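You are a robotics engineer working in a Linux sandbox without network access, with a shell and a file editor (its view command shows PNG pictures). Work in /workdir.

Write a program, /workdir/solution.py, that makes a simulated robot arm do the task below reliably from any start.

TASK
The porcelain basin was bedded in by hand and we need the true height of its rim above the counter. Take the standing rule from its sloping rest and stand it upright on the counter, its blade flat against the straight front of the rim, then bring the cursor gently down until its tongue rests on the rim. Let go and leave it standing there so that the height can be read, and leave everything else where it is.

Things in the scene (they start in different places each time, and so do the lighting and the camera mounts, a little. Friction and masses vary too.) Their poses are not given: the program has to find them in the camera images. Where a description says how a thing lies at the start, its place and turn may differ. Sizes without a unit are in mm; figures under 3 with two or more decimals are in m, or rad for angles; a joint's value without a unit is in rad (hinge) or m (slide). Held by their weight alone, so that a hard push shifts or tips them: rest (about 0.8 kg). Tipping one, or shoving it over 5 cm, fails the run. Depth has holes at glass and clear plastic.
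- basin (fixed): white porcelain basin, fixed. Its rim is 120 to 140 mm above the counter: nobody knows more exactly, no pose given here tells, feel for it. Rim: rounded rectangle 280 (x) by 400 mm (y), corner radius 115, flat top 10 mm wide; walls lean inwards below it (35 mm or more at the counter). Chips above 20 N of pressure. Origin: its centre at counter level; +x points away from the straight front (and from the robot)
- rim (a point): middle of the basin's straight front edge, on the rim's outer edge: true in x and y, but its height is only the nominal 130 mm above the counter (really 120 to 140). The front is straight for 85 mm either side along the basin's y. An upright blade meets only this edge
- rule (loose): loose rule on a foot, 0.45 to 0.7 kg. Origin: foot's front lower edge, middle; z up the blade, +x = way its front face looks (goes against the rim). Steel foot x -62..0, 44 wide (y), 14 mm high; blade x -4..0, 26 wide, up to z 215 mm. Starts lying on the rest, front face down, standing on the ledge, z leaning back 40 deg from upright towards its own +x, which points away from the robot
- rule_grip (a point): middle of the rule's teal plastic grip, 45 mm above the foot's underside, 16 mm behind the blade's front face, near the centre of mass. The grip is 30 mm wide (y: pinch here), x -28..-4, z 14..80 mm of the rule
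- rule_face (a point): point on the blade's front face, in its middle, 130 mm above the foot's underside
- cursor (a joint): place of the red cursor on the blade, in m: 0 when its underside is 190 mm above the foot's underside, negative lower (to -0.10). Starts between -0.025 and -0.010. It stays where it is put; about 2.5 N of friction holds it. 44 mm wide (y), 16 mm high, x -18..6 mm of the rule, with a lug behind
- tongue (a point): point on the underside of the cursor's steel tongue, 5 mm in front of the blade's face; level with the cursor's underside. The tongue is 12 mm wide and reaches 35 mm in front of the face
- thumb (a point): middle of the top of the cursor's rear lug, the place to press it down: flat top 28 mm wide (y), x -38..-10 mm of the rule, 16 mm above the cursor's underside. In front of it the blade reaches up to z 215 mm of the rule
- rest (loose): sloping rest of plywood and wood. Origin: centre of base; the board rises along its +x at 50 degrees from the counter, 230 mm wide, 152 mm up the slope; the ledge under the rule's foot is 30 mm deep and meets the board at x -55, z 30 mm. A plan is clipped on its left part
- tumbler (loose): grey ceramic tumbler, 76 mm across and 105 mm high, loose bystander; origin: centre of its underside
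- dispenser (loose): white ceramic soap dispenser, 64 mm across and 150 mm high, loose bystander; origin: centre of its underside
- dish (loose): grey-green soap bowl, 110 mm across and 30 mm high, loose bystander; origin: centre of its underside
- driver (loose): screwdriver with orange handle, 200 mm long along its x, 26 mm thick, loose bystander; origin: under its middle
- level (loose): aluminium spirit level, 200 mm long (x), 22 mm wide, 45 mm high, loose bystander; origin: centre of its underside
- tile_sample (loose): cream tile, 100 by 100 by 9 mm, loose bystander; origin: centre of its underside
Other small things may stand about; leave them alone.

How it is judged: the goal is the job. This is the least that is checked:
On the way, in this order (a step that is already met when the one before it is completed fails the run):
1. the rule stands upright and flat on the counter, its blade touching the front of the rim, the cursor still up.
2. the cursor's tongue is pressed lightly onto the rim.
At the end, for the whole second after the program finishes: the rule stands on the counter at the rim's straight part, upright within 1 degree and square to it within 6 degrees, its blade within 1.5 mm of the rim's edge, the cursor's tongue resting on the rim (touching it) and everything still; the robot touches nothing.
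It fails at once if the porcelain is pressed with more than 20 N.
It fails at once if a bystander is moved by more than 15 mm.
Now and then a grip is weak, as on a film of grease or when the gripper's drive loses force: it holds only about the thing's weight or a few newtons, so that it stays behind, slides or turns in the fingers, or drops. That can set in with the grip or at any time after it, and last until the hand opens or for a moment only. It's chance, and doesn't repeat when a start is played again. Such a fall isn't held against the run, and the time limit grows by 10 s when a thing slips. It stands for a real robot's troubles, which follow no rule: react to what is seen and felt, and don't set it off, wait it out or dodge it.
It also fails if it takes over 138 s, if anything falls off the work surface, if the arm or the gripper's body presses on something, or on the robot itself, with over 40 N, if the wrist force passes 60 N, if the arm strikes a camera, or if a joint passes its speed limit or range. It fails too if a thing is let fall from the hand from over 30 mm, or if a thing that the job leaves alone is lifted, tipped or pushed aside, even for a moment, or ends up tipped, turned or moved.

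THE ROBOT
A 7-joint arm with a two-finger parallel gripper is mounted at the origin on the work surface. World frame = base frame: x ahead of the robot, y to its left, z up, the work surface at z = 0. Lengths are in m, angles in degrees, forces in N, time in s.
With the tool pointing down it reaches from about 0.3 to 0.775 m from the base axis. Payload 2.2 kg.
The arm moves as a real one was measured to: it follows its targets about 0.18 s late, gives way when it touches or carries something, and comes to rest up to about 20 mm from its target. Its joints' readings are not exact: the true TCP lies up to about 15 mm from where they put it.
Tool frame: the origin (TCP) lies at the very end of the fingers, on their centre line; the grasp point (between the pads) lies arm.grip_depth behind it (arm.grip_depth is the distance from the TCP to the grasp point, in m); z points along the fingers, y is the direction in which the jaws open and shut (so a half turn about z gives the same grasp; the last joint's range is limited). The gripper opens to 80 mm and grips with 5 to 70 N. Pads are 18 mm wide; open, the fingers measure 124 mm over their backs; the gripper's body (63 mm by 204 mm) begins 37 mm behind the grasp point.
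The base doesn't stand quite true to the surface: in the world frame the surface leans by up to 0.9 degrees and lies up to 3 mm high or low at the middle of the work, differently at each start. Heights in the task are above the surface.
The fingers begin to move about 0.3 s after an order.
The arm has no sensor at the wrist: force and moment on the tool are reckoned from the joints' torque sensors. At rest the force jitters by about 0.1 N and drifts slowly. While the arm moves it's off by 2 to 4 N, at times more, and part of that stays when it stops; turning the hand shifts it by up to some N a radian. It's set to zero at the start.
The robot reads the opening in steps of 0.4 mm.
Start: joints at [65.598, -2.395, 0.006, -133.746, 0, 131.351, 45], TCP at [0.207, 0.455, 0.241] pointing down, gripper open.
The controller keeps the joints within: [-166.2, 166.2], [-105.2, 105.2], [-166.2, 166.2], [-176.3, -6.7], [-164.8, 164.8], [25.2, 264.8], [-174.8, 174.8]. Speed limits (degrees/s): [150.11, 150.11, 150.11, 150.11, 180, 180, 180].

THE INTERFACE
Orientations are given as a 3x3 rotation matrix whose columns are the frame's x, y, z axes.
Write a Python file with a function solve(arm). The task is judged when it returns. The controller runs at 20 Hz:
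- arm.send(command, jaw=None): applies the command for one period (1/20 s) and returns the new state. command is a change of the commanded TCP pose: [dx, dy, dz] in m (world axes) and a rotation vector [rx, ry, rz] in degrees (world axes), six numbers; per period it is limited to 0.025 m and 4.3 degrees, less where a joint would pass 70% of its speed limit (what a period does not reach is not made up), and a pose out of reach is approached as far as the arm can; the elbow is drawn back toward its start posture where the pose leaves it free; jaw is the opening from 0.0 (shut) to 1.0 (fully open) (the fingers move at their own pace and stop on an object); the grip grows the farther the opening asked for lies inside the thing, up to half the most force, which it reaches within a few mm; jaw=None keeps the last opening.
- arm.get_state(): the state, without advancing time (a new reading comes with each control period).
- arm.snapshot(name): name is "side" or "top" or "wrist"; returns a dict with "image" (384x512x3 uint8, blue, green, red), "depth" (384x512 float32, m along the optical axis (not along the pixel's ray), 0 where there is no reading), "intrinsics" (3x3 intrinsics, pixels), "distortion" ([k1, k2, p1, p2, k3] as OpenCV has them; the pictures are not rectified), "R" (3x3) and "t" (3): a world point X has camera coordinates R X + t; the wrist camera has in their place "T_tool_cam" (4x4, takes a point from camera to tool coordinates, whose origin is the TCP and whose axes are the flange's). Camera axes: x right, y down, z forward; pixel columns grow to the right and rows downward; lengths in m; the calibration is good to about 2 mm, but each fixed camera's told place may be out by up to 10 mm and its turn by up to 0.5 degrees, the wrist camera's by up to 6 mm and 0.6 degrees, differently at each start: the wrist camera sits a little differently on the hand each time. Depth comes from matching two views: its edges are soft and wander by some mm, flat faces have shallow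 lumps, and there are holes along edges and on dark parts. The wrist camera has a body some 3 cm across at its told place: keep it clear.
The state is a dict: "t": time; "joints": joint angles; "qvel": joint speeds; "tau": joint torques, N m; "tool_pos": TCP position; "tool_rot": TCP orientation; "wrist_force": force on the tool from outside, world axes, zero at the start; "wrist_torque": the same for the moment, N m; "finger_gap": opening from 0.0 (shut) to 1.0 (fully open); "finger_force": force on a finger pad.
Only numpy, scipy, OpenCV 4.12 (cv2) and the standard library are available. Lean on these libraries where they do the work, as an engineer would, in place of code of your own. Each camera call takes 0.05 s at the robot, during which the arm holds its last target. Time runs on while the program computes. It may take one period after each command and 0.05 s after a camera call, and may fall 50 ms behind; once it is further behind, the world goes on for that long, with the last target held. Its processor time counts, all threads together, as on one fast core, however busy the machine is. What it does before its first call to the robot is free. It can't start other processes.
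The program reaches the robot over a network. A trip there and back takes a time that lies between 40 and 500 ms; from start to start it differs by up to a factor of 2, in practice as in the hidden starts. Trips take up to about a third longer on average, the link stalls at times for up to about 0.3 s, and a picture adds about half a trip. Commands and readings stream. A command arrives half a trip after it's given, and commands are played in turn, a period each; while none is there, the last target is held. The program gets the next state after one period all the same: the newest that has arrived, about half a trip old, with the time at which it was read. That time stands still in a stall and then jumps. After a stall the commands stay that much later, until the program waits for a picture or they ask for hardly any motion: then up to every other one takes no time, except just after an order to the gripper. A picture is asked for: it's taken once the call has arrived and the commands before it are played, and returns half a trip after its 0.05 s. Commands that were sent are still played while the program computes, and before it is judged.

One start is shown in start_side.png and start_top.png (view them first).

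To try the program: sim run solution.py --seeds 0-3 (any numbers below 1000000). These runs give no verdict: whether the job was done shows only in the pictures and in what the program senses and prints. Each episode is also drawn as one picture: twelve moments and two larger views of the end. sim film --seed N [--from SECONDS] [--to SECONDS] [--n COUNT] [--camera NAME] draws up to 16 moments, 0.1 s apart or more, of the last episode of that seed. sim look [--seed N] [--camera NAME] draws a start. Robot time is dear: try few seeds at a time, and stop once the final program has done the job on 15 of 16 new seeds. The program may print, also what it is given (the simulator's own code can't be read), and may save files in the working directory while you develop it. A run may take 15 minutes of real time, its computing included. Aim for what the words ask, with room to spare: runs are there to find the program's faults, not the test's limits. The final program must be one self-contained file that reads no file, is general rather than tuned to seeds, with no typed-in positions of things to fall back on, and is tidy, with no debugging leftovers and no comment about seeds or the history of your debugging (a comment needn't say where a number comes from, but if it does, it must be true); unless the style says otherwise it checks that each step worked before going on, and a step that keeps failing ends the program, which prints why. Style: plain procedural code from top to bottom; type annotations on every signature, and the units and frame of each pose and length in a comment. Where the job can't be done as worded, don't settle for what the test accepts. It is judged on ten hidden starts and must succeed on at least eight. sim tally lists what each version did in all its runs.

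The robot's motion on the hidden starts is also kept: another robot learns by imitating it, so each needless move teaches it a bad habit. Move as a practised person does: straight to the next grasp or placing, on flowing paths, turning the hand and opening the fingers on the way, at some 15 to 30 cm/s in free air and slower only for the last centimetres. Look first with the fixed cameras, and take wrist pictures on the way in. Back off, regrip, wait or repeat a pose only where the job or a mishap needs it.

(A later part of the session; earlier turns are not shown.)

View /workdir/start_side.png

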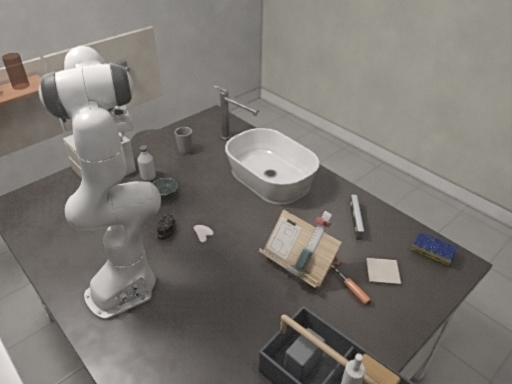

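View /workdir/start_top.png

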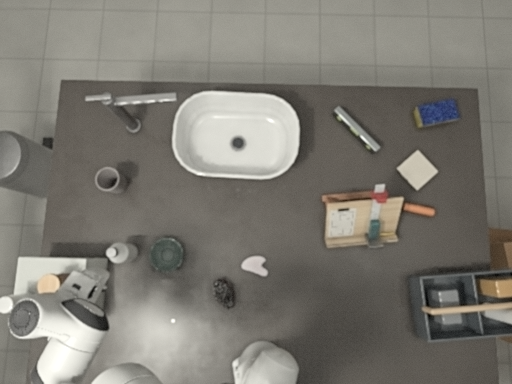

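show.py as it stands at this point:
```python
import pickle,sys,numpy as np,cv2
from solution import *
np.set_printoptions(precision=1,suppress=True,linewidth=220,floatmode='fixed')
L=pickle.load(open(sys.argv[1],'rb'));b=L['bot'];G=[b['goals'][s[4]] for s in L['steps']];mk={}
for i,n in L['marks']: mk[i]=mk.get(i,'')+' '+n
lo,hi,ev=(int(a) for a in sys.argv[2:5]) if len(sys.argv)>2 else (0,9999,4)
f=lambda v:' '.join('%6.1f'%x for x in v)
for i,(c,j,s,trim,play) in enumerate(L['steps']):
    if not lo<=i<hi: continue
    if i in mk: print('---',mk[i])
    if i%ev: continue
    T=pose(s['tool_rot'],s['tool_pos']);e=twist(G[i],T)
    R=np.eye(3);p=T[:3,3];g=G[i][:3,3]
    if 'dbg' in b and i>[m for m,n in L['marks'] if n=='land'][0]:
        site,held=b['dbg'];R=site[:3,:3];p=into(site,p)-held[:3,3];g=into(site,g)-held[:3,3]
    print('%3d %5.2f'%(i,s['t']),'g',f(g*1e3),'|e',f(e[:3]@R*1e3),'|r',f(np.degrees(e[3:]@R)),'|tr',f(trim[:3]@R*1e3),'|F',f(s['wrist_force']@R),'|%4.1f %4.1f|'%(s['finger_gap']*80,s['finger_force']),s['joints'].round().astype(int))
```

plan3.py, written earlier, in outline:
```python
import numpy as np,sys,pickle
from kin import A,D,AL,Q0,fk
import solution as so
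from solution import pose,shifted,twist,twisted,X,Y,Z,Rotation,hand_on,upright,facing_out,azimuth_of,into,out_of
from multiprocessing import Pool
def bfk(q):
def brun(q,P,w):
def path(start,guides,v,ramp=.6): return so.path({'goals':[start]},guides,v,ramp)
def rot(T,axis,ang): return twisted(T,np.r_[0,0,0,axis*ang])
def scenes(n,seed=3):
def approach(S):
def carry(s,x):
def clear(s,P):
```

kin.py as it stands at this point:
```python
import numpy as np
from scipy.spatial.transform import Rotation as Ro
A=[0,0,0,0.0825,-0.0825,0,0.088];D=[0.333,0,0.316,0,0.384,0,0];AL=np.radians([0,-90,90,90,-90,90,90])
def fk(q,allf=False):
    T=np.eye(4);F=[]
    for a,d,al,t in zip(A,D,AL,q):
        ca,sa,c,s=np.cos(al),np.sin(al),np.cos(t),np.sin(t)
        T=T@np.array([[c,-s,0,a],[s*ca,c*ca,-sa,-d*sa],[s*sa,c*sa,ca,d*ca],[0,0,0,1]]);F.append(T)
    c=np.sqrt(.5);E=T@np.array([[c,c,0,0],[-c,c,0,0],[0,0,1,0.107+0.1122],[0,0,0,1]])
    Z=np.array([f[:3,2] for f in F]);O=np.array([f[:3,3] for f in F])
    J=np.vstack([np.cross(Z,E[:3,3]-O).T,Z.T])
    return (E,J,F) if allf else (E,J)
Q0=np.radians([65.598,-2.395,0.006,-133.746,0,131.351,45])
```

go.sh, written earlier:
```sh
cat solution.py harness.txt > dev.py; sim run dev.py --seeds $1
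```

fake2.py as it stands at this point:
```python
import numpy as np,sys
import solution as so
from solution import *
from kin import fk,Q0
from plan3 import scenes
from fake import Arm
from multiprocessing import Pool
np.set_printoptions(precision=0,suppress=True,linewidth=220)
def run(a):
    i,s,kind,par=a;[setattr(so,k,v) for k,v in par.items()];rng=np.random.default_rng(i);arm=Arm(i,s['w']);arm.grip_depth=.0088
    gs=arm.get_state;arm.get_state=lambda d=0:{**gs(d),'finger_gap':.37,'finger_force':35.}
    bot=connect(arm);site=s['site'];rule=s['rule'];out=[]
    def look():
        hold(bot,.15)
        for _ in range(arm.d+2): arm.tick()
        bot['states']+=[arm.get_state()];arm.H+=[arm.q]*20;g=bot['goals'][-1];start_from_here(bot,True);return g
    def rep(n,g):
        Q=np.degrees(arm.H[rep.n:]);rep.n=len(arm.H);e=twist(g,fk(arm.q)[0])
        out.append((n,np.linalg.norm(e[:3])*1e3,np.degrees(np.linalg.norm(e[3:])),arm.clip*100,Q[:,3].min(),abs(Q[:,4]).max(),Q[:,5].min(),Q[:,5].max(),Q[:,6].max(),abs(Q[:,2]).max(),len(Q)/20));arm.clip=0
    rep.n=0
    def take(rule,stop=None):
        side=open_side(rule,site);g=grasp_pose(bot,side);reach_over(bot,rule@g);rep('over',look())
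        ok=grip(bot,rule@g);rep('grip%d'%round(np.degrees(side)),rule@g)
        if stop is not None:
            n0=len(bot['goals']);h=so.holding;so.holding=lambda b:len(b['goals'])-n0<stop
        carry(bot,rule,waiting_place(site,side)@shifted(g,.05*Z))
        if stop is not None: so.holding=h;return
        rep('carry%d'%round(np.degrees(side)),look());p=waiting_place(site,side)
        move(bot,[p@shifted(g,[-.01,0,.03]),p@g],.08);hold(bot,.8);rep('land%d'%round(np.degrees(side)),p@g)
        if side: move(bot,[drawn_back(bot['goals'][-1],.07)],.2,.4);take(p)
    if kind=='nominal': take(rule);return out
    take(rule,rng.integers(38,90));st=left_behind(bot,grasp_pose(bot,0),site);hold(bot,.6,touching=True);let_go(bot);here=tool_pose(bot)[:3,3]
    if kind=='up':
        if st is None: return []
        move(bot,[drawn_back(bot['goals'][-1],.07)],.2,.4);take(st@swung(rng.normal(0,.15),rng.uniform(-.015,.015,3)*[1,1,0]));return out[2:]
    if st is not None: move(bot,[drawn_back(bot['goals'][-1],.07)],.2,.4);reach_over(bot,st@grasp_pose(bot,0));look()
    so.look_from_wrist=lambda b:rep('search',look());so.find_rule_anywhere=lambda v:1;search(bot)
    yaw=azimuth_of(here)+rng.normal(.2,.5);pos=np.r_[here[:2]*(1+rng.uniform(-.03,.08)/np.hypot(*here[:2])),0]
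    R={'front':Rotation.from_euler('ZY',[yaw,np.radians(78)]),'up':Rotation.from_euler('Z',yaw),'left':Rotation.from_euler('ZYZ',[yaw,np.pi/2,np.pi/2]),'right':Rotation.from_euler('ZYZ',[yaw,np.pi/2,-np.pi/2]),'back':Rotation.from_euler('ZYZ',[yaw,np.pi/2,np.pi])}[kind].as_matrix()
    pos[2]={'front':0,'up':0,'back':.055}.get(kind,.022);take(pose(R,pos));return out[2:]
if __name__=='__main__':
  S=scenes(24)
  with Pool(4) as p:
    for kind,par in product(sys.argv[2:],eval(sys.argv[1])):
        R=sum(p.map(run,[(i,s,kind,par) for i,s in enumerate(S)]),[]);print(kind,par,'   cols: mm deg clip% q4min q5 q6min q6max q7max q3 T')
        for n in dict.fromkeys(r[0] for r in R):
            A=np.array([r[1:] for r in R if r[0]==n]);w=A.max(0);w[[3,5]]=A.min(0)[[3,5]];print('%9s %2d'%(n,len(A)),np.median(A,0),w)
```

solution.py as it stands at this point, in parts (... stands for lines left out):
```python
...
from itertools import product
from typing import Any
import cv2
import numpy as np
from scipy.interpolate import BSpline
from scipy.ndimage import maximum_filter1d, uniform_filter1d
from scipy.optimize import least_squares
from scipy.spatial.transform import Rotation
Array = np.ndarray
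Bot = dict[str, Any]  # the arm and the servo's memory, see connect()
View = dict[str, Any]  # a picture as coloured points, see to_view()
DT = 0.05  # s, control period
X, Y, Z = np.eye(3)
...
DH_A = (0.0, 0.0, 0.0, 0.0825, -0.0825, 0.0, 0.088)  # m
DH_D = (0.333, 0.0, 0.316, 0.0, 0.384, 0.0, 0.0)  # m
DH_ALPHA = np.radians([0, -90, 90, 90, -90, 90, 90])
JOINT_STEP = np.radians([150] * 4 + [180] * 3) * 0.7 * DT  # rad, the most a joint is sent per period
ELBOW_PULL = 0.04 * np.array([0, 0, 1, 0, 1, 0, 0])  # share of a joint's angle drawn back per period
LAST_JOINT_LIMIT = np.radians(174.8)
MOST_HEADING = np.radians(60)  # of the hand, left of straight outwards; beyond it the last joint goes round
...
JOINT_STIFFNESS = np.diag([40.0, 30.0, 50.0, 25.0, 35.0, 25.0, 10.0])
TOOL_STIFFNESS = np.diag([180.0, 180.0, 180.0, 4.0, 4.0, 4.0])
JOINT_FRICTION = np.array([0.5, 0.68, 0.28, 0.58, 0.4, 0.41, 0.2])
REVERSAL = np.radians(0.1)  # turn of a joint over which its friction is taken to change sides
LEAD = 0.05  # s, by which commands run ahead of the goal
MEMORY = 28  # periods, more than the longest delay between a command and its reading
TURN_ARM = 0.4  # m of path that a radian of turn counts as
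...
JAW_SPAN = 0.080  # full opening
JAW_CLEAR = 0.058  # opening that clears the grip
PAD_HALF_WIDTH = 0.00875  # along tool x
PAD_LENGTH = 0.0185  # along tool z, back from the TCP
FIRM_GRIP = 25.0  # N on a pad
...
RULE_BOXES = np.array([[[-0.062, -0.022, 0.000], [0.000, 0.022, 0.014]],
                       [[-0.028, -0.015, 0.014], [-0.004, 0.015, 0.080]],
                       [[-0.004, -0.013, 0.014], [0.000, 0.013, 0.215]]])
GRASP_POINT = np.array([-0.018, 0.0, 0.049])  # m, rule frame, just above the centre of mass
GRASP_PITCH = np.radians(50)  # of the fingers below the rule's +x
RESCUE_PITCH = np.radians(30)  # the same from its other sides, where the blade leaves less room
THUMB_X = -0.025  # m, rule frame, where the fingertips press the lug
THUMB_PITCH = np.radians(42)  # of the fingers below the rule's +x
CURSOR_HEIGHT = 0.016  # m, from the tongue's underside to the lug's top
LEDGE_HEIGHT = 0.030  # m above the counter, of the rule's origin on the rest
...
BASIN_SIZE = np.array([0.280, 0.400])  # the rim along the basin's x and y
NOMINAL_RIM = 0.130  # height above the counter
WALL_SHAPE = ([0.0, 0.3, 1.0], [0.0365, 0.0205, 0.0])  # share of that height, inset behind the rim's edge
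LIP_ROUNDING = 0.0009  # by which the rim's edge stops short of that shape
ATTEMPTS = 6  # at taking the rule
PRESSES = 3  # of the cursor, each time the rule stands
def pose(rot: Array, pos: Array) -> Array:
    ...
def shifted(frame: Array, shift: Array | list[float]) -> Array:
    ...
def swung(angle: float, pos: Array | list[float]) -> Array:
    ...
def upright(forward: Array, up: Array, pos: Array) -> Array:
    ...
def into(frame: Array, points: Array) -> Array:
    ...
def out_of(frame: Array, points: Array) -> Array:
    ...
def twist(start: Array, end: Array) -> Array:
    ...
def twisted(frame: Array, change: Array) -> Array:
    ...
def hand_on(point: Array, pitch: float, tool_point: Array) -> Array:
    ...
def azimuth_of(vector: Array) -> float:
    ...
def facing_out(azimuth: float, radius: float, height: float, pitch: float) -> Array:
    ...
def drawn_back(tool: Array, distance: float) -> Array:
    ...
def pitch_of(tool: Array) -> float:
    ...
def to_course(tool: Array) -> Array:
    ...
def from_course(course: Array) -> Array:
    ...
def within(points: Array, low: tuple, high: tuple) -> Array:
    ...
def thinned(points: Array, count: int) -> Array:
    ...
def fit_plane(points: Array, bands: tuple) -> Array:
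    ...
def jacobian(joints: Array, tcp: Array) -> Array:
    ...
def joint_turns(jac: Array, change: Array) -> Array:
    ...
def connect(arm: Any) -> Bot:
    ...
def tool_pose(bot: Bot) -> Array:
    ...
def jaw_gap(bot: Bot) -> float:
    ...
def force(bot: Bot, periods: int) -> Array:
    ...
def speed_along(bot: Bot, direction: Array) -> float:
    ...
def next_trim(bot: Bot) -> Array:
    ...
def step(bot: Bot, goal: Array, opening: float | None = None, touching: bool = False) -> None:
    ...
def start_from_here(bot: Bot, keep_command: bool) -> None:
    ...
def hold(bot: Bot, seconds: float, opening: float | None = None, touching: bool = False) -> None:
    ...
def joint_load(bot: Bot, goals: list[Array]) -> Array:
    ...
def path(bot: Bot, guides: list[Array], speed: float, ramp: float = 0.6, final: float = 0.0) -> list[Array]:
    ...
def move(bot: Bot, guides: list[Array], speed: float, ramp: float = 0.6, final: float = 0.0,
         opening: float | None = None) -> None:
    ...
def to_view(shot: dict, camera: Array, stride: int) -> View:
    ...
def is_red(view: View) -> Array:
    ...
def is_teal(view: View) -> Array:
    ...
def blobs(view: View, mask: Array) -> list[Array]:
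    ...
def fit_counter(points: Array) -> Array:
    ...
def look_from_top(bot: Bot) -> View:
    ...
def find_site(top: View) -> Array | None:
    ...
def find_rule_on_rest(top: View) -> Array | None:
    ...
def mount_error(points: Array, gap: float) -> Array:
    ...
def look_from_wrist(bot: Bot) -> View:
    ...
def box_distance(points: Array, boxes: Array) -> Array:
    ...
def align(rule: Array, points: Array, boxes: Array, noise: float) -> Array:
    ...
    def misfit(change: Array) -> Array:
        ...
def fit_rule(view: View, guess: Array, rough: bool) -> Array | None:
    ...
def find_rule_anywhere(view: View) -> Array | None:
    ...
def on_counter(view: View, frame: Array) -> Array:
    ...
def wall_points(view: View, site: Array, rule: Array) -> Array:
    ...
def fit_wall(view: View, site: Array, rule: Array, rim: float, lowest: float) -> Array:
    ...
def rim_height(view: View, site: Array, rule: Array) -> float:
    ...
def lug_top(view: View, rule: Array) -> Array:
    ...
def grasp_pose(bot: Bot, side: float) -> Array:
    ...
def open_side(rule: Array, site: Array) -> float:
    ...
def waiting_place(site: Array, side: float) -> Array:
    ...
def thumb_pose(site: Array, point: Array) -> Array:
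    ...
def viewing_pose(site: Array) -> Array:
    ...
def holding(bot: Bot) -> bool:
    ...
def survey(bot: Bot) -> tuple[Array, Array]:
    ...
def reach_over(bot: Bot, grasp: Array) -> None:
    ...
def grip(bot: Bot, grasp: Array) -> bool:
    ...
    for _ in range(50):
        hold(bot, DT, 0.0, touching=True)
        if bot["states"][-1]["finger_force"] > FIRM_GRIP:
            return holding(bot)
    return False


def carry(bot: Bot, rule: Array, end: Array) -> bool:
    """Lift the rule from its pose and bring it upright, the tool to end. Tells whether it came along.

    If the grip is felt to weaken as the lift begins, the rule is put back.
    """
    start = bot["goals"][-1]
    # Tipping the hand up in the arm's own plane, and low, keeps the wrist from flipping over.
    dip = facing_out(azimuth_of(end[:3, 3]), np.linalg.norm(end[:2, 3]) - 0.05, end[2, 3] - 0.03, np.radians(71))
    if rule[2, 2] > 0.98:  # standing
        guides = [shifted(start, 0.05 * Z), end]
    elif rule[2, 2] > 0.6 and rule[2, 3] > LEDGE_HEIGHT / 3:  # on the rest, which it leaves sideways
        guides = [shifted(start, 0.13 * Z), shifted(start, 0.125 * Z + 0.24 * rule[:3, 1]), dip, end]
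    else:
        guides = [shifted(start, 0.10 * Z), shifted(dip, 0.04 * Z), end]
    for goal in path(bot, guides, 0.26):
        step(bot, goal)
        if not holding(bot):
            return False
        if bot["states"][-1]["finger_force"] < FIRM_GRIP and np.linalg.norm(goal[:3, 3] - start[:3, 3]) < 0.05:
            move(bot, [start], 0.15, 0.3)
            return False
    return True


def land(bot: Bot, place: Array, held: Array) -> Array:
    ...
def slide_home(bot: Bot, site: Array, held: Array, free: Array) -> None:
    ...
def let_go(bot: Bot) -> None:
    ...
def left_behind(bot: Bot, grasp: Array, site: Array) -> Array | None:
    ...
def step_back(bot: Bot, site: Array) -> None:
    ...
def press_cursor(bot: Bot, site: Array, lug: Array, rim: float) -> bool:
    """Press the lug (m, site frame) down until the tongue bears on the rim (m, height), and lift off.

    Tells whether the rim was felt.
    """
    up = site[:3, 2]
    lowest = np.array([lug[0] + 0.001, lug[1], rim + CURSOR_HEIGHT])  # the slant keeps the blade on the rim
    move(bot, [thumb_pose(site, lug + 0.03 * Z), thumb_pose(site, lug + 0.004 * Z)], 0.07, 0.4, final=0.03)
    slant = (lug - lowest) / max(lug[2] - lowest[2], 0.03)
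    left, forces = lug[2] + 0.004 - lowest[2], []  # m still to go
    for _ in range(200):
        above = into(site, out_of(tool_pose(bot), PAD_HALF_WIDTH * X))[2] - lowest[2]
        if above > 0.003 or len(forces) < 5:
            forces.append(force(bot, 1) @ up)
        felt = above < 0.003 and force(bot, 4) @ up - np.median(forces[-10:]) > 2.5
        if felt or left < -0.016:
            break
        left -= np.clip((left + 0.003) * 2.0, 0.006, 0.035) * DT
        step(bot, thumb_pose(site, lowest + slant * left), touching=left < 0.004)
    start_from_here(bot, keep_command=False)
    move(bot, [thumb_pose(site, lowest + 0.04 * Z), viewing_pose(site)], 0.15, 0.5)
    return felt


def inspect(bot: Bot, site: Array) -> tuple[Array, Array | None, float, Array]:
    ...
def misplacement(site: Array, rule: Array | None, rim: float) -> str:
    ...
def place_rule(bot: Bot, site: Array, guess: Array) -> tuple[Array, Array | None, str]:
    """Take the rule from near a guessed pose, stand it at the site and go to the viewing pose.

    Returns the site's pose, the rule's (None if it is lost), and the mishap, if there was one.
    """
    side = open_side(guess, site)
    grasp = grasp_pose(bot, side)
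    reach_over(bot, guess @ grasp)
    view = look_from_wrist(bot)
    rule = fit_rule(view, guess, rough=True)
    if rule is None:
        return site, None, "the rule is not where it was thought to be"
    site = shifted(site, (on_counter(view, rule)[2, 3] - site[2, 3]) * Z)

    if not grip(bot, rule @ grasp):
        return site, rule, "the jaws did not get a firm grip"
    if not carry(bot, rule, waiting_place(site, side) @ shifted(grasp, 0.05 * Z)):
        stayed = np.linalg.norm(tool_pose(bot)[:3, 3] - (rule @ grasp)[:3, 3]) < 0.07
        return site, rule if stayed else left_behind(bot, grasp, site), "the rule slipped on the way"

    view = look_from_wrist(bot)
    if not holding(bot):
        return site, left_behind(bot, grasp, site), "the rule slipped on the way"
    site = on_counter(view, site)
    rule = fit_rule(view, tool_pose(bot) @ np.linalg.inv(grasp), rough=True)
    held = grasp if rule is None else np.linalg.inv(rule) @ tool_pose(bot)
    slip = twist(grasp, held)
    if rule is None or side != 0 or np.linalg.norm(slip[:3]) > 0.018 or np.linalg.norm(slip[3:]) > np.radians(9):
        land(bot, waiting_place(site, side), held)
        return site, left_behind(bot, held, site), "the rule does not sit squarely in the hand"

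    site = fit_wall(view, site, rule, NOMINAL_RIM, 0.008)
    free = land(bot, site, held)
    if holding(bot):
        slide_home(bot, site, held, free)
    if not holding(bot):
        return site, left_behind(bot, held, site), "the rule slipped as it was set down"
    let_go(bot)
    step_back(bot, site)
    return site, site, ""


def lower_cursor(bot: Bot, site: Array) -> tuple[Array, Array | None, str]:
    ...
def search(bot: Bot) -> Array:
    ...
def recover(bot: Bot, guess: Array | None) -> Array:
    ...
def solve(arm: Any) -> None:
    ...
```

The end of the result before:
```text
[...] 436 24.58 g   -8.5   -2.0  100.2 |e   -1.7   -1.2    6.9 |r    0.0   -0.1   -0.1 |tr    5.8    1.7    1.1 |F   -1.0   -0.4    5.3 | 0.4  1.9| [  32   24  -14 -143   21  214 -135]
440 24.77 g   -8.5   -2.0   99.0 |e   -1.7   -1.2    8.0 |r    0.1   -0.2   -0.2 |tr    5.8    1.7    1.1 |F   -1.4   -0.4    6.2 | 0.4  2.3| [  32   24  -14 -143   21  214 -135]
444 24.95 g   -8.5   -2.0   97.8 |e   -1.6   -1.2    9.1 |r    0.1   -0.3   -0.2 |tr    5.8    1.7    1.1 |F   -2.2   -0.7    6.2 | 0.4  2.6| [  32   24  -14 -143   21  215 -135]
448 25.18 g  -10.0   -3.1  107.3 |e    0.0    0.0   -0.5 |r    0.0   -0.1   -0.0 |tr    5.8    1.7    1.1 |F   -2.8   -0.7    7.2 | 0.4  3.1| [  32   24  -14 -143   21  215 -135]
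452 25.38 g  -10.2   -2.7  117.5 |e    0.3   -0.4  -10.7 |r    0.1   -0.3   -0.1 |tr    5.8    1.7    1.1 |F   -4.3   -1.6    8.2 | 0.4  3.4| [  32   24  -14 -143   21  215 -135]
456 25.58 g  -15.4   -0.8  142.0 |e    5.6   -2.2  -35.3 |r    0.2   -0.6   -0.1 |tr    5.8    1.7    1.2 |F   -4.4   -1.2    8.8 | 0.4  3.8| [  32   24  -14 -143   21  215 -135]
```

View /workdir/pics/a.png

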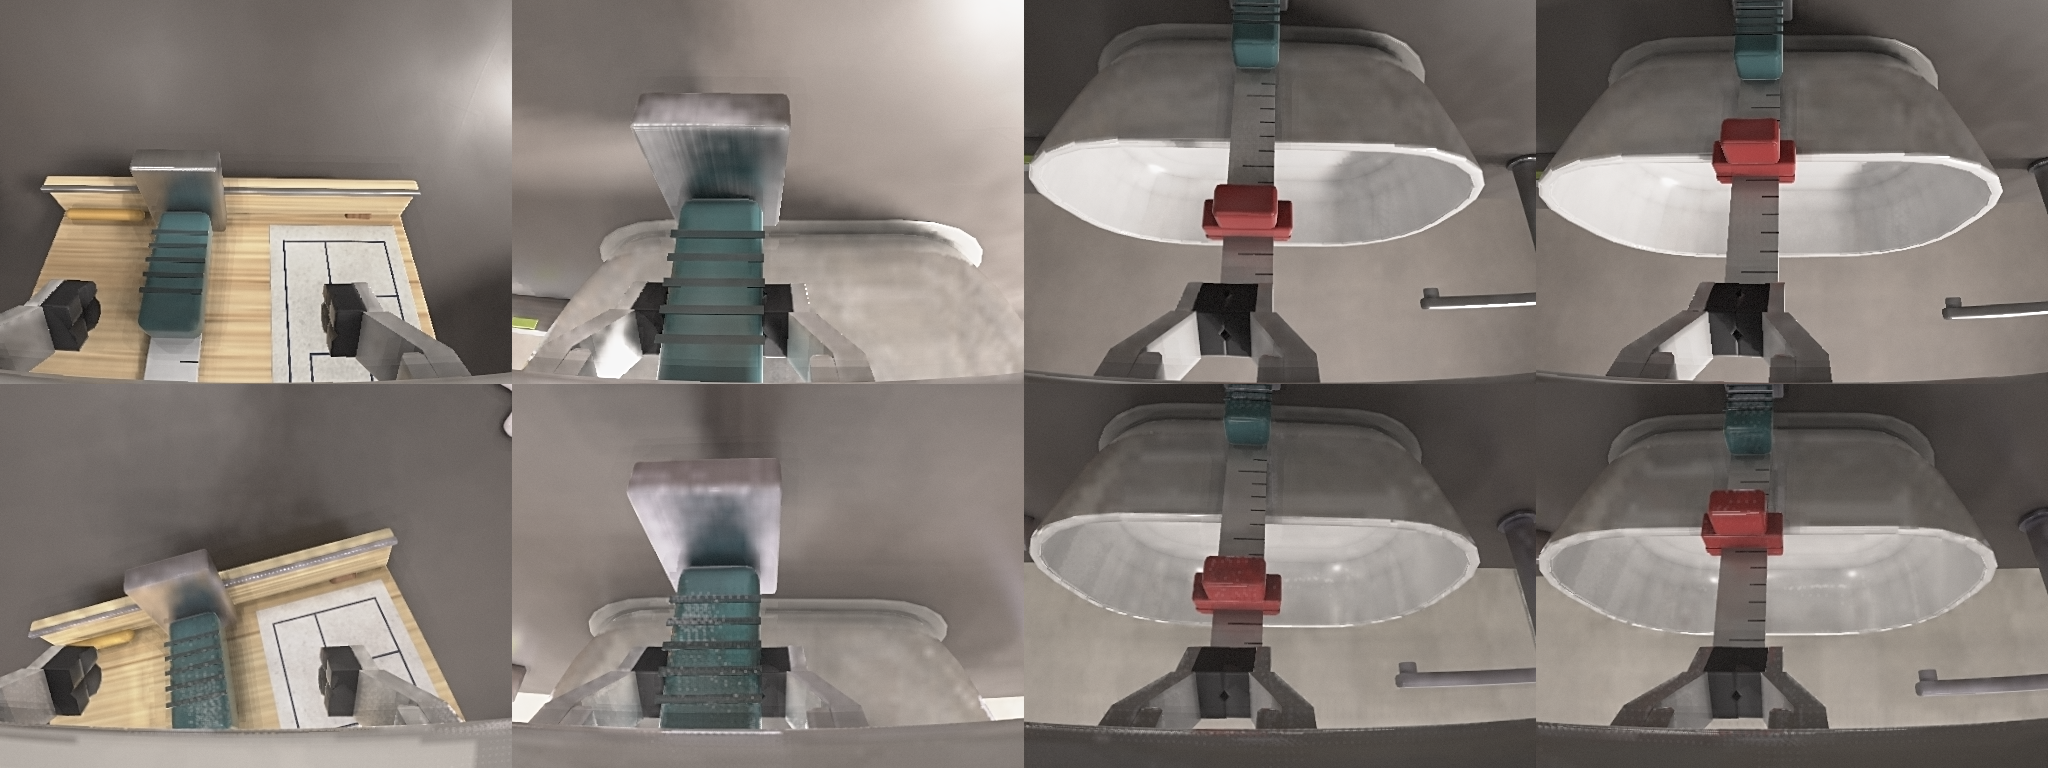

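```bash
cd /workdir && python3 show.py data/r_49c55f78.pkl 150 300 6 | cut -c1-200; cat > plan6.py <<'E'
import numpy as np,sys
import solution as so
from solution import *
import plan3 as p3
from plan3 import scenes,brun,clear,VL,GR
from kin import Q0,fk
from multiprocessing import Pool
np.set_printoptions(precision=3,suppress=True,linewidth=200)
S=scenes(48)
so.joint_load=lambda b,g:np.zeros(len(g)-1)
def P_(st,g,v,r=.6): return path({'goals':[st]},g,v,r)
st=fk(Q0)[0];P=[]
for s in S:
    b={'goals':[st]};L=[];so.move=lambda bot,g,v,r=.6,**k:(L.extend(P_(bot['goals'][-1],g,v,r)),bot['goals'].append(L[-1]))
    s['g']=s['rule']@GR;reach_over(b,s['g']);so.move(b,[drawn_back(s['g'],.04),s['g']],.13,.5);P.append(L+[s['g']]*25)
W=np.array([s['w'] for s in S]);Q=brun(np.tile(Q0,(48,1)),P,W)
for s,q,p in zip(S,Q,P): s['q']=q[len(p)]
def carry(s,x):
    g=s['g'];end=s['site']@shifted(GR,[-.045,0,.05]);a=azimuth_of(end[:3,3]);r=np.linalg.norm(end[:2,3]);z=end[2,3]
    G=[shifted(g,.13*Z),shifted(g,x[0]*Z+x[1]*s['rule'][:3,1]),facing_out(a+x[2],r+x[3],z+x[4],np.radians(x[5]))]
    if len(x)>6: G.append(facing_out(a+x[6],r+x[7],z+x[8],np.radians(x[9])))
    return P_(g,G+[end],.26)
def ev(x,full=False):
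    P=[carry(s,x) for s in S];C=np.array([clear(s,p) for s,p in zip(S,P)]);T=np.mean([len(p) for p in P])/20
    P=[p+[p[-1]]*3+P_(p[-1],[s['site']@GR],.1) for s,p in zip(S,P)]
    Q=brun(np.array([s['q'] for s in S]),P,W);d=abs(np.diff(Q,axis=1))
    tr=np.degrees(d[:,:,[0,2,4,6]].sum((1,2)));sp=(d/VL).max((1,2));q4=np.degrees(-Q[:,:,3].min())
    cost=tr.mean()+.5*tr.max()+200*np.maximum(sp-.5,0).mean()+100*max(sp.max()-.7,0)+10*max(0,q4-168)+2e4*np.maximum(C0-C.min(0),0).sum()+40*T
    if full: print('travel',tr.mean(),tr.max(),'speed',sp.mean(),sp.max(),'q4',q4,'clear',C.min(0)*1000,'T',T,cost);return C.min(0)
    return cost
C0=0;C0=ev([.125,.24,0,-.05,-.03,71],True)
if __name__=='__main__':
    rng=np.random.default_rng(0);m=np.array([.125,.22,-.05,-.07,-.015,85,0,-.03,-.02,62]);sd=np.array([.01,.03,.05,.02,.01,6,.03,.015,.01,4])
    with Pool(4) as p:
        for it in range(14):
            Xs=m+sd*rng.standard_normal((40,10));c=np.array(p.map(ev,Xs));e=Xs[np.argsort(c)[:7]];m=e.mean(0);sd=.65*sd+.45*e.std(0)
    print(m.round(3).tolist());ev(m,True)
E
time OMP_NUM_THREADS=1 python3 plan6.py
```

```text
150  8.57 g  390.6 -304.0  164.1 |e  -11.0  -36.9  -91.6 |r    0.4    0.1    0.4 |tr    1.7   -4.6    8.7 |F   -1.4    0.5   -6.7 |29.8 34.7| [ -29   20  -11 -136   11  155 -163]
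156  8.88 g  414.0 -235.3  185.3 |e  -32.3 -100.3  -78.4 |r    0.7    2.3   -2.2 |tr    1.5   -4.5    8.7 |F   -1.0   -0.0   -9.4 |29.8 34.7| [ -29   15  -11 -136    6  150 -157]
162  9.21 g  432.2 -165.0  175.7 |e  -27.2 -119.1    2.9 |r    1.4    2.9   -5.1 |tr    1.4   -4.5    8.8 |F   -0.1   -0.2   -5.4 |29.8 34.7| [ -27    3   -8 -138    2  142 -148]
168  9.51 g  441.6 -101.7  154.1 |e  -15.8 -100.7   28.4 |r    1.7    4.9   -7.3 |tr    1.4   -4.5    8.7 |F   -0.6    0.4   -6.5 |29.8 34.7| [ -23   -1   -3 -143    1  144 -141]
174  9.81 g  444.7  -46.4  128.5 |e   -6.7  -87.9   34.9 |r    1.5    6.5   -9.3 |tr    1.3   -4.4    8.8 |F   -0.6    1.1   -6.5 |29.8 34.7| [ -19   -2    2 -148    1  151 -136]
180 10.07 g  447.0   -1.3  105.6 |e   -7.7  -82.9   42.8 |r    1.4    9.0  -10.2 |tr    1.4   -4.4    8.8 |F    0.1    1.0   -6.9 |29.8 34.7| [ -16   -1    5 -153    0  158 -133]
186 10.38 g  453.1   33.9   89.6 |e  -14.7  -68.4   35.9 |r    0.1   11.8   -6.8 |tr    1.5   -4.4    8.7 |F   -1.2    1.0   -6.1 |29.8 34.7| [ -12    1    7 -157   -5  170 -129]
192 10.71 g  468.1   56.2   86.5 |e  -31.9  -47.1   10.8 |r   -0.6   16.4   -1.9 |tr    1.8   -4.4    8.7 |F    0.1    2.0   -7.4 |29.8 34.7| [   3    7   -8 -158  -34  183 -105]
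198 11.00 g  481.2   61.2   92.4 |e  -41.9  -35.6   -4.0 |r   -0.1   18.6    0.8 |tr    2.6   -4.3    8.9 |F   -1.6   -0.1   -7.0 |29.8 34.7| [  32   13  -36 -158  -39  192  -97]
204 11.25 g  482.5   61.4   93.2 |e  -23.3  -15.6   -3.0 |r    1.1   11.4   -1.1 |tr    3.8   -3.2    8.7 |F   -1.6    1.9   -6.4 |29.8 34.7| [  48   21  -45 -158  -25  204  -98]
---  land
210 12.28 g  -46.4  -11.8   40.8 |e   -1.8   -0.6    0.2 |r   -0.2    0.4   -0.2 |tr   13.9   16.4    8.7 |F   -0.5    0.6   -6.6 |29.8 34.7| [  48   25  -42 -158  -10  211 -107]
216 12.57 g  -36.3   -8.4   38.2 |e  -11.6   -4.2    2.7 |r   -1.1    2.4   -2.0 |tr   13.9   16.4    8.7 |F   -1.0    0.7   -6.9 |29.8 34.7| [  48   25  -41 -158   -9  211 -108]
222 12.87 g  -24.4   -4.4   32.4 |e  -20.7   -5.6    6.8 |r   -0.9    4.0   -3.4 |tr   14.1   16.2    9.2 |F   -1.8    0.7   -6.7 |29.8 34.7| [  44   25  -37 -158   -9  213 -109]
228 13.19 g  -13.5   -0.9   19.9 |e  -18.8   -6.8   19.9 |r   -0.4    3.5   -3.5 |tr   14.1   16.0    9.0 |F   -2.2    0.4   -6.9 |29.8 34.7| [  37   26  -31 -156   -9  217 -111]
234 13.48 g  -10.1   -0.0    7.1 |e  -11.0   -4.2   24.9 |r    0.1    1.9   -2.2 |tr   13.6   16.2    8.3 |F   -1.9    1.4   -5.9 |29.8 34.7| [  31   29  -26 -154   -9  221 -113]
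240 13.71 g  -10.0   -0.0    4.2 |e   -4.1   -1.8   15.9 |r    0.5    0.8   -1.0 |tr   13.5   16.3    8.4 |F   -2.5   -0.0   -7.0 |29.8 34.7| [  28   32  -23 -152   -9  223 -114]
246 14.05 g  -10.0   -0.0    1.5 |e   -1.6   -0.4    1.9 |r    0.7    0.9   -0.0 |tr   14.2   16.4    8.5 |F   -1.3    1.2   -7.4 |29.8 34.7| [  24   35  -19 -150   -8  225 -116]
252 14.36 g  -10.0   -0.0   -1.2 |e   -0.5    0.0    3.3 |r    0.8    0.7   -0.1 |tr   14.4   16.5    8.7 |F   -1.3    1.2   -6.6 |29.8 34.7| [  22   35  -16 -149   -7  225 -118]
258 14.69 g  -10.0   -0.0   -3.9 |e    0.4    1.2    5.3 |r    0.5    0.1   -0.2 |tr   14.4   16.5    8.7 |F   -1.1    0.5   -5.3 |29.8 34.7| [  20   35  -14 -149   -4  226 -120]
264 14.98 g  -10.0   -0.0   -6.6 |e    1.1    1.0    8.1 |r    0.8   -0.2   -0.3 |tr   14.4   16.5    8.7 |F   -2.2    1.6   -3.2 |29.8 34.7| [  18   35  -12 -149   -4  226 -121]
---  slide_home
270 15.28 g   -7.9   -0.0   -6.6 |e   -0.4    0.7    8.2 |r    0.9   -0.5   -0.4 |tr   14.4   16.5    8.7 |F   -2.9    1.7   -1.8 |29.8 34.7| [  17   36  -11 -149   -3  227 -122]
276 15.59 g   -5.8   -0.0   -6.6 |e   -1.4    0.6    8.2 |r    0.9   -0.7   -0.3 |tr   14.4   16.5    8.7 |F   -3.2    1.8   -0.6 |29.8 34.8| [  16   36   -9 -149   -3  227 -123]
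282 15.89 g   -3.7   -0.0   -6.6 |e   -1.4    0.6    8.2 |r    0.9   -0.8   -0.1 |tr   14.4   16.5    8.7 |F   -2.8    2.1   -0.6 |29.8 34.8| [  15   36   -8 -148   -2  227 -124]
288 16.18 g   -1.6   -0.0   -6.6 |e   -1.2    0.8    8.2 |r    0.9   -0.8    0.2 |tr   14.4   16.5    8.7 |F   -2.1    1.1   -0.4 |29.8 34.8| [  14   36   -7 -148   -2  226 -125]
294 16.49 g    0.5   -0.0   -6.6 |e   -3.0    0.7    8.0 |r    1.0   -0.8    0.2 |tr   14.4   16.5    8.7 |F   -6.0    0.4    5.2 |29.8 34.8| [  13   36   -7 -148   -2  226 -125]
---  let_go
travel 197.12570987618525 336.9475599801265 speed 0.6352812667160475 1.2474310941792168 q4 162.7701249914318 clear [18.152 27.333 40.904] T 3.2489583333333334 583.5285785126051
[0.093, 0.188, 0.14, -0.096, -0.02, 84.426, -0.05, -0.0, 0.002, 66.158]
travel 185.81319335829798 310.0958751508562 speed 0.4622466822217484 0.7637014476337253 q4 163.43843878450127 clear [19.725 31.672 45.249] T 3.58125 495.25345033821026

real	3m29.804s
user	11m17.504s
sys	0m0.634s
```

```bash
cd /workdir && sed -i 's/abs(Q\[:,2\]).max(),len(Q)\/20/abs(np.diff(Q[:,[0,2,4,6]],axis=0)).sum(),len(Q)\/2/; s/q7max q3 T/q7max travel T*10/; s/S=scenes(24)/S=scenes(int(__import__("os").environ.get("N",24)),5)/' fake2.py && N=48 OMP_NUM_THREADS=1 python3 fake2.py "[{}]" nominal && python3 - <<'E'
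s=open('solution.py').read()
def rep(a,b):
    global s
    assert s.count(a)==1,(s.count(a),a)
    s=s.replace(a,b)
i=s.index('    # Tipping the hand up in');j=s.index('    for goal in path(bot, guides, 0.26)')
s=s[:i]+'''    azimuth, radius, height = azimuth_of(end[:3, 3]), np.linalg.norm(end[:2, 3]), end[2, 3]
    # Tipping the hand up in the arm's own plane, and low, keeps the wrist from flipping over.
    dip = [facing_out(azimuth + 0.13, radius - 0.095, height - 0.02, np.radians(84)),
           facing_out(azimuth - 0.05, radius, height, np.radians(66)), end]
    if rule[2, 2] > 0.98:  # standing
        guides = [shifted(start, 0.05 * Z), end]
    elif rule[2, 2] > 0.6 and rule[2, 3] > LEDGE_HEIGHT / 3:  # on the rest, which it leaves sideways
        guides = [shifted(start, 0.13 * Z), shifted(start, 0.1 * Z + 0.19 * rule[:3, 1])] + dip
    else:
        guides = [shifted(start, 0.12 * Z)] + dip
'''+s[j:]
open('solution.py','w').write(s)
E
N=48 OMP_NUM_THREADS=1 python3 fake2.py "[{}]" nominal;  OMP_NUM_THREADS=1 python3 fake2.py "[{}]" front left right
```

```text
nominal {}    cols: mm deg clip% q4min q5 q6min q6max q7max travel T*10
     over 48 [   8.    1.   62. -155.   19.  130.  147.   45.  371.   58.] [  18.    1.   84. -159.   25.  128.  151.   45.  399.   62.]
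    grip0 48 [   3.    1.   25. -143.   13.  147.  156. -155.   67.   20.] [   4.    2.   68. -155.   21.  141.  161. -133.  117.   30.]
   carry0 48 [   4.    1.   57. -154.   15.  143.  213. -124.  154.   50.] [  10.    2.  113. -161.   40.  139.  222.  -95.  296.   61.]
    land0 48 [   2.    0.   16. -149.   10.  213.  220. -128.   13.   20.] [   4.    1.   19. -160.   34.  206.  229. -106.   42.   21.]
nominal {}    cols: mm deg clip% q4min q5 q6min q6max q7max travel T*10
     over 48 [   8.    1.   62. -155.   19.  130.  147.   45.  371.   58.] [  18.    1.   84. -159.   25.  128.  151.   45.  399.   62.]
    grip0 48 [   3.    1.   25. -143.   13.  147.  156. -155.   67.   20.] [   4.    2.   68. -155.   21.  141.  161. -133.  117.   30.]
   carry0 48 [   3.    1.   46. -154.   14.  143.  213. -127.  149.   52.] [   6.    2.   78. -162.   29.  139.  221. -117.  248.   62.]
    land0 48 [   1.    0.   17. -149.   11.  213.  220. -130.   10.   20.] [   4.    1.   19. -160.   29.  206.  229. -116.   26.   21.]
front {}    cols: mm deg clip% q4min q5 q6min q6max q7max travel T*10
   search 24 [   3.    1.   54. -158.   14.  126.  220. -127.  194.  117.] [   9.    6.  303. -172.   38.  125.  232. -118.  457.  127.]
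     over 24 [   4.    1.   56. -145.    8.   90.  126. -135.   35.   38.] [  36.    2.  217. -150.   31.   64.  135.  -90.   98.   57.]
    grip0 24 [   4.    1.   17.  -87.   10.   90.  103. -142.    8.   16.] [   7.    1.   64. -112.   31.   57.  118.  -90.   65.   44.]
   carry0 24 [   2.    1.   49. -146.   14.  102.  214. -135.   74.   49.] [   5.    2.   72. -159.   29.   45.  224.  -87.  185.   57.]
    land0 24 [   1.    0.   15. -146.   11.  214.  218. -134.   10.   20.] [   3.    1.   19. -159.   27.  109.  229. -115.   24.   20.]
left {}    cols: mm deg clip% q4min q5 q6min q6max q7max travel T*10
   search 24 [   3.    1.   54. -158.   14.  126.  220. -127.  194.  117.] [   9.    6.  303. -172.   38.  125.  232. -118.  457.  127.]
     over 48 [   3.    1.   62. -149.   37.  134.  183. -132.  126.   42.] [   8.    4.  180. -171.  123.   75.  308.  -24.  506.   95.]
  grip-90 24 [   3.    0.   13.  -93.    9.  100.  113. -143.    7.   20.] [   5.    2.   39. -116.   27.   78.  125.  -89.   62.   33.]
 carry-90 24 [   4.    1.   69. -152.   69.  112.  229. -127.  205.   60.] [   7.    3.  100. -165.  101.   90.  239.  -55.  381.   74.]
  land-90 24 [   2.    1.   15. -138.   69.  225.  230. -125.   37.   20.] [   7.    2.   24. -145.  101.  160.  256.  -31.   74.   21.]
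    grip0 24 [   3.    1.   28. -157.   75.  212.  226. -117.  131.   28.] [   6.    3.   44. -167.  114.  206.  266.  -65.  203.   38.]
   carry0 24 [   3.    2.   59. -147.   74.  212.  219. -126.  143.   36.] [  10.    4.  125. -160.  114.  204.  300.  -65.  540.  259.]
    land0 24 [   2.    0.   16. -146.   14.  214.  219. -133.   19.   21.] [   4.    1.   18. -160.   35.  207.  229. -121.   40.   22.]
right {}    cols: mm deg clip% q4min q5 q6min q6max q7max travel T*10
   search 24 [   3.    1.   54. -158.   14.  126.  220. -127.  194.  117.] [   9.    6.  303. -172.   38.  125.  232. -118.  457.  127.]
     over 48 [   4.    1.   66. -149.   53.  106.  144. -135.  176.   47.] [   9.    5.  259. -168.  168.   62.  316.    1. 1074.  308.]
   grip90 24 [   3.    0.   13.  -94.    9.  102.  112. -142.    6.   18.] [   5.    2.   44. -117.   26.   78.  126.  -86.   60.   32.]
  carry90 24 [   4.    1.   74. -152.   69.  111.  223. -138.  234.   58.] [   8.    3.  157. -165.   97.   89.  245.  -84.  366.   88.]
   land90 24 [   2.    1.   15. -139.   65.  222.  227. -150.   25.   20.] [  12.    1.   63. -154.   97.  143.  254. -112.   54.   34.]
    grip0 24 [   4.    1.   17. -132.   96.  224.  231. -155.   35.   14.] [   7.    1.   36. -155.  155.   66.  246.    9.   92.   28.]
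   carry0 24 [   4.    1.   54. -144.   88.  214.  224. -141.  117.   36.] [   8.    6.   71. -159.  157.   96.  249.    9.  162.   37.]
    land0 24 [   2.    0.   17. -145.   23.  215.  219. -133.   27.   20.] [   4.    1.   35. -159.  148.  149.  229.  -20.   74.   22.]
```

```bash
cd /workdir && python3 - <<'E'
s=open('solution.py').read()
def rep(a,b):
    global s
    assert s.count(a)==1,(s.count(a),a)
    s=s.replace(a,b)
rep('''def carry(bot: Bot, rule: Array, end: Array) -> bool:
    """Lift the rule from its pose and bring it upright, the tool to end. Tells whether it came along.

    If the grip is felt to weaken as the lift begins, the rule is put back.
    """
    start = bot["goals"][-1]
''','''def carry(bot: Bot, rule: Array, place: Array, grasp: Array) -> bool:
    """Lift the rule from its pose and bring it upright over a place (pose). Tells whether it came along.

    grasp is the tool's pose in the rule's frame. If the grip weakens as the lift begins, the rule is put back.
    """
    start, end = bot["goals"][-1], place @ shifted(grasp, 0.05 * Z)
''')
rep("rule[2, 3] > LEDGE_HEIGHT / 3:","rule[2, 3] - place[2, 3] > LEDGE_HEIGHT / 2:")
rep("carry(bot, rule, waiting_place(site, side) @ shifted(grasp, 0.05 * Z))","carry(bot, rule, waiting_place(site, side), grasp)")
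rep('''        left -= np.clip((left + 0.003) * 2.0, 0.006, 0.035) * DT
        step(bot, thumb_pose(site, lowest + slant * left), touching=left < 0.004)
''','''        left -= np.clip((left + 0.003) * 2.0, 0.007, 0.035) * DT
        # The arm is stiffest along its fingers, so the last push is aimed back to come out straight down.
        step(bot, thumb_pose(site, lowest + slant * left + 0.45 * min(0.0, left + 0.004) * X), touching=left < 0.004)
''')
rep("left < -0.016","left < -0.018")
open('solution.py','w').write(s)
s=open('fake2.py').read()
rep("waiting_place(site,side)@shifted(g,.05*Z))","waiting_place(site,side),g)")
open('fake2.py','w').write(s)
E
sh go.sh 5-6 "('carry',28,16,30.3)"
```

```text
seed 5: ran (43.73 s, 0.7 s of it while the program computed)
  peaks (forces smoothed over 0.04 s; joint_speed as a share of its limit): {'wrist_N': 9.54, 'joint_speed': 0.43}
  printed:
    Mishap: the rule slipped on the way.
    15.7 search [ 0.43 -0.05  0.  ] x [ 0.23  0.02 -0.97] z [0.97 0.03 0.23]
    29.9 land held [-2.33 -2.18 -3.96 -0.18 -0.82 -1.21] lag 13.4
    32.0 home [ 0.15  0.9  -1.55] [-4.15 -0.64  6.34]
    35.2 insp [ 0.73 -4.37 -0.63 -0.79 -0.09 -0.75] face 0.54 rim 120.6 tongue 51.48
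    42.1 insp [ 1.19 -1.74 -0.62  0.25 -0.07 -0.58] face 1.04 rim 120.6 tongue 0.01
    The rule stands at the rim and its cursor is down, at about 121 mm.
    data/r_146bc70a.pkl
seed 6: ran (72.23 s, 0.91 s of it while the program computed)
  peaks (forces smoothed over 0.04 s; joint_speed as a share of its limit): {'wrist_N': 12.94, 'joint_speed': 0.52}
  printed:
    11.2 left_behind [ 0.5  -0.02  0.01] x [ 1.    0.02 -0.  ] z [0. 0. 1.]
    Mishap: the rule slipped on the way.
    Mishap: the rule is not where it was thought to be.
    18.8 search [ 0.4  -0.03  0.03] x [ 0.07 -1.    0.02] z [1.   0.07 0.01]
    42.0 land held [ -8.03   0.53 -12.37 -75.   -23.5  -50.95] lag 11.0
    42.0 left_behind [0.49 0.05 0.01] x [ 0.81 -0.59  0.  ] z [0. 0. 1.]
    Mishap: the rule does not sit squarely in the hand.
    58.9 land held [-11.02  -2.8   -0.56   1.18  -3.43   1.48] lag 11.0
    62.1 home [-0.77  0.26  3.23] [-9.66  0.71  6.44]
    64.8 insp [ 0.33 -1.09 -0.75  0.18 -0.04 -1.31] face 0.23 rim 137.2 tongue 22.88
    70.7 insp [ 0.63 -4.69 -0.83 -1.11 -0.13 -0.74] face 0.33 rim 137.2 tongue 0.13
    The rule stands at the rim and its cursor is down, at about 137 mm.
    data/r_08fa95a9.pkl
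seed 5 drawn, picture: /workdir/pics/film_18_5.png
seed 6 drawn, picture: /workdir/pics/film_18_6.png
2 run
```

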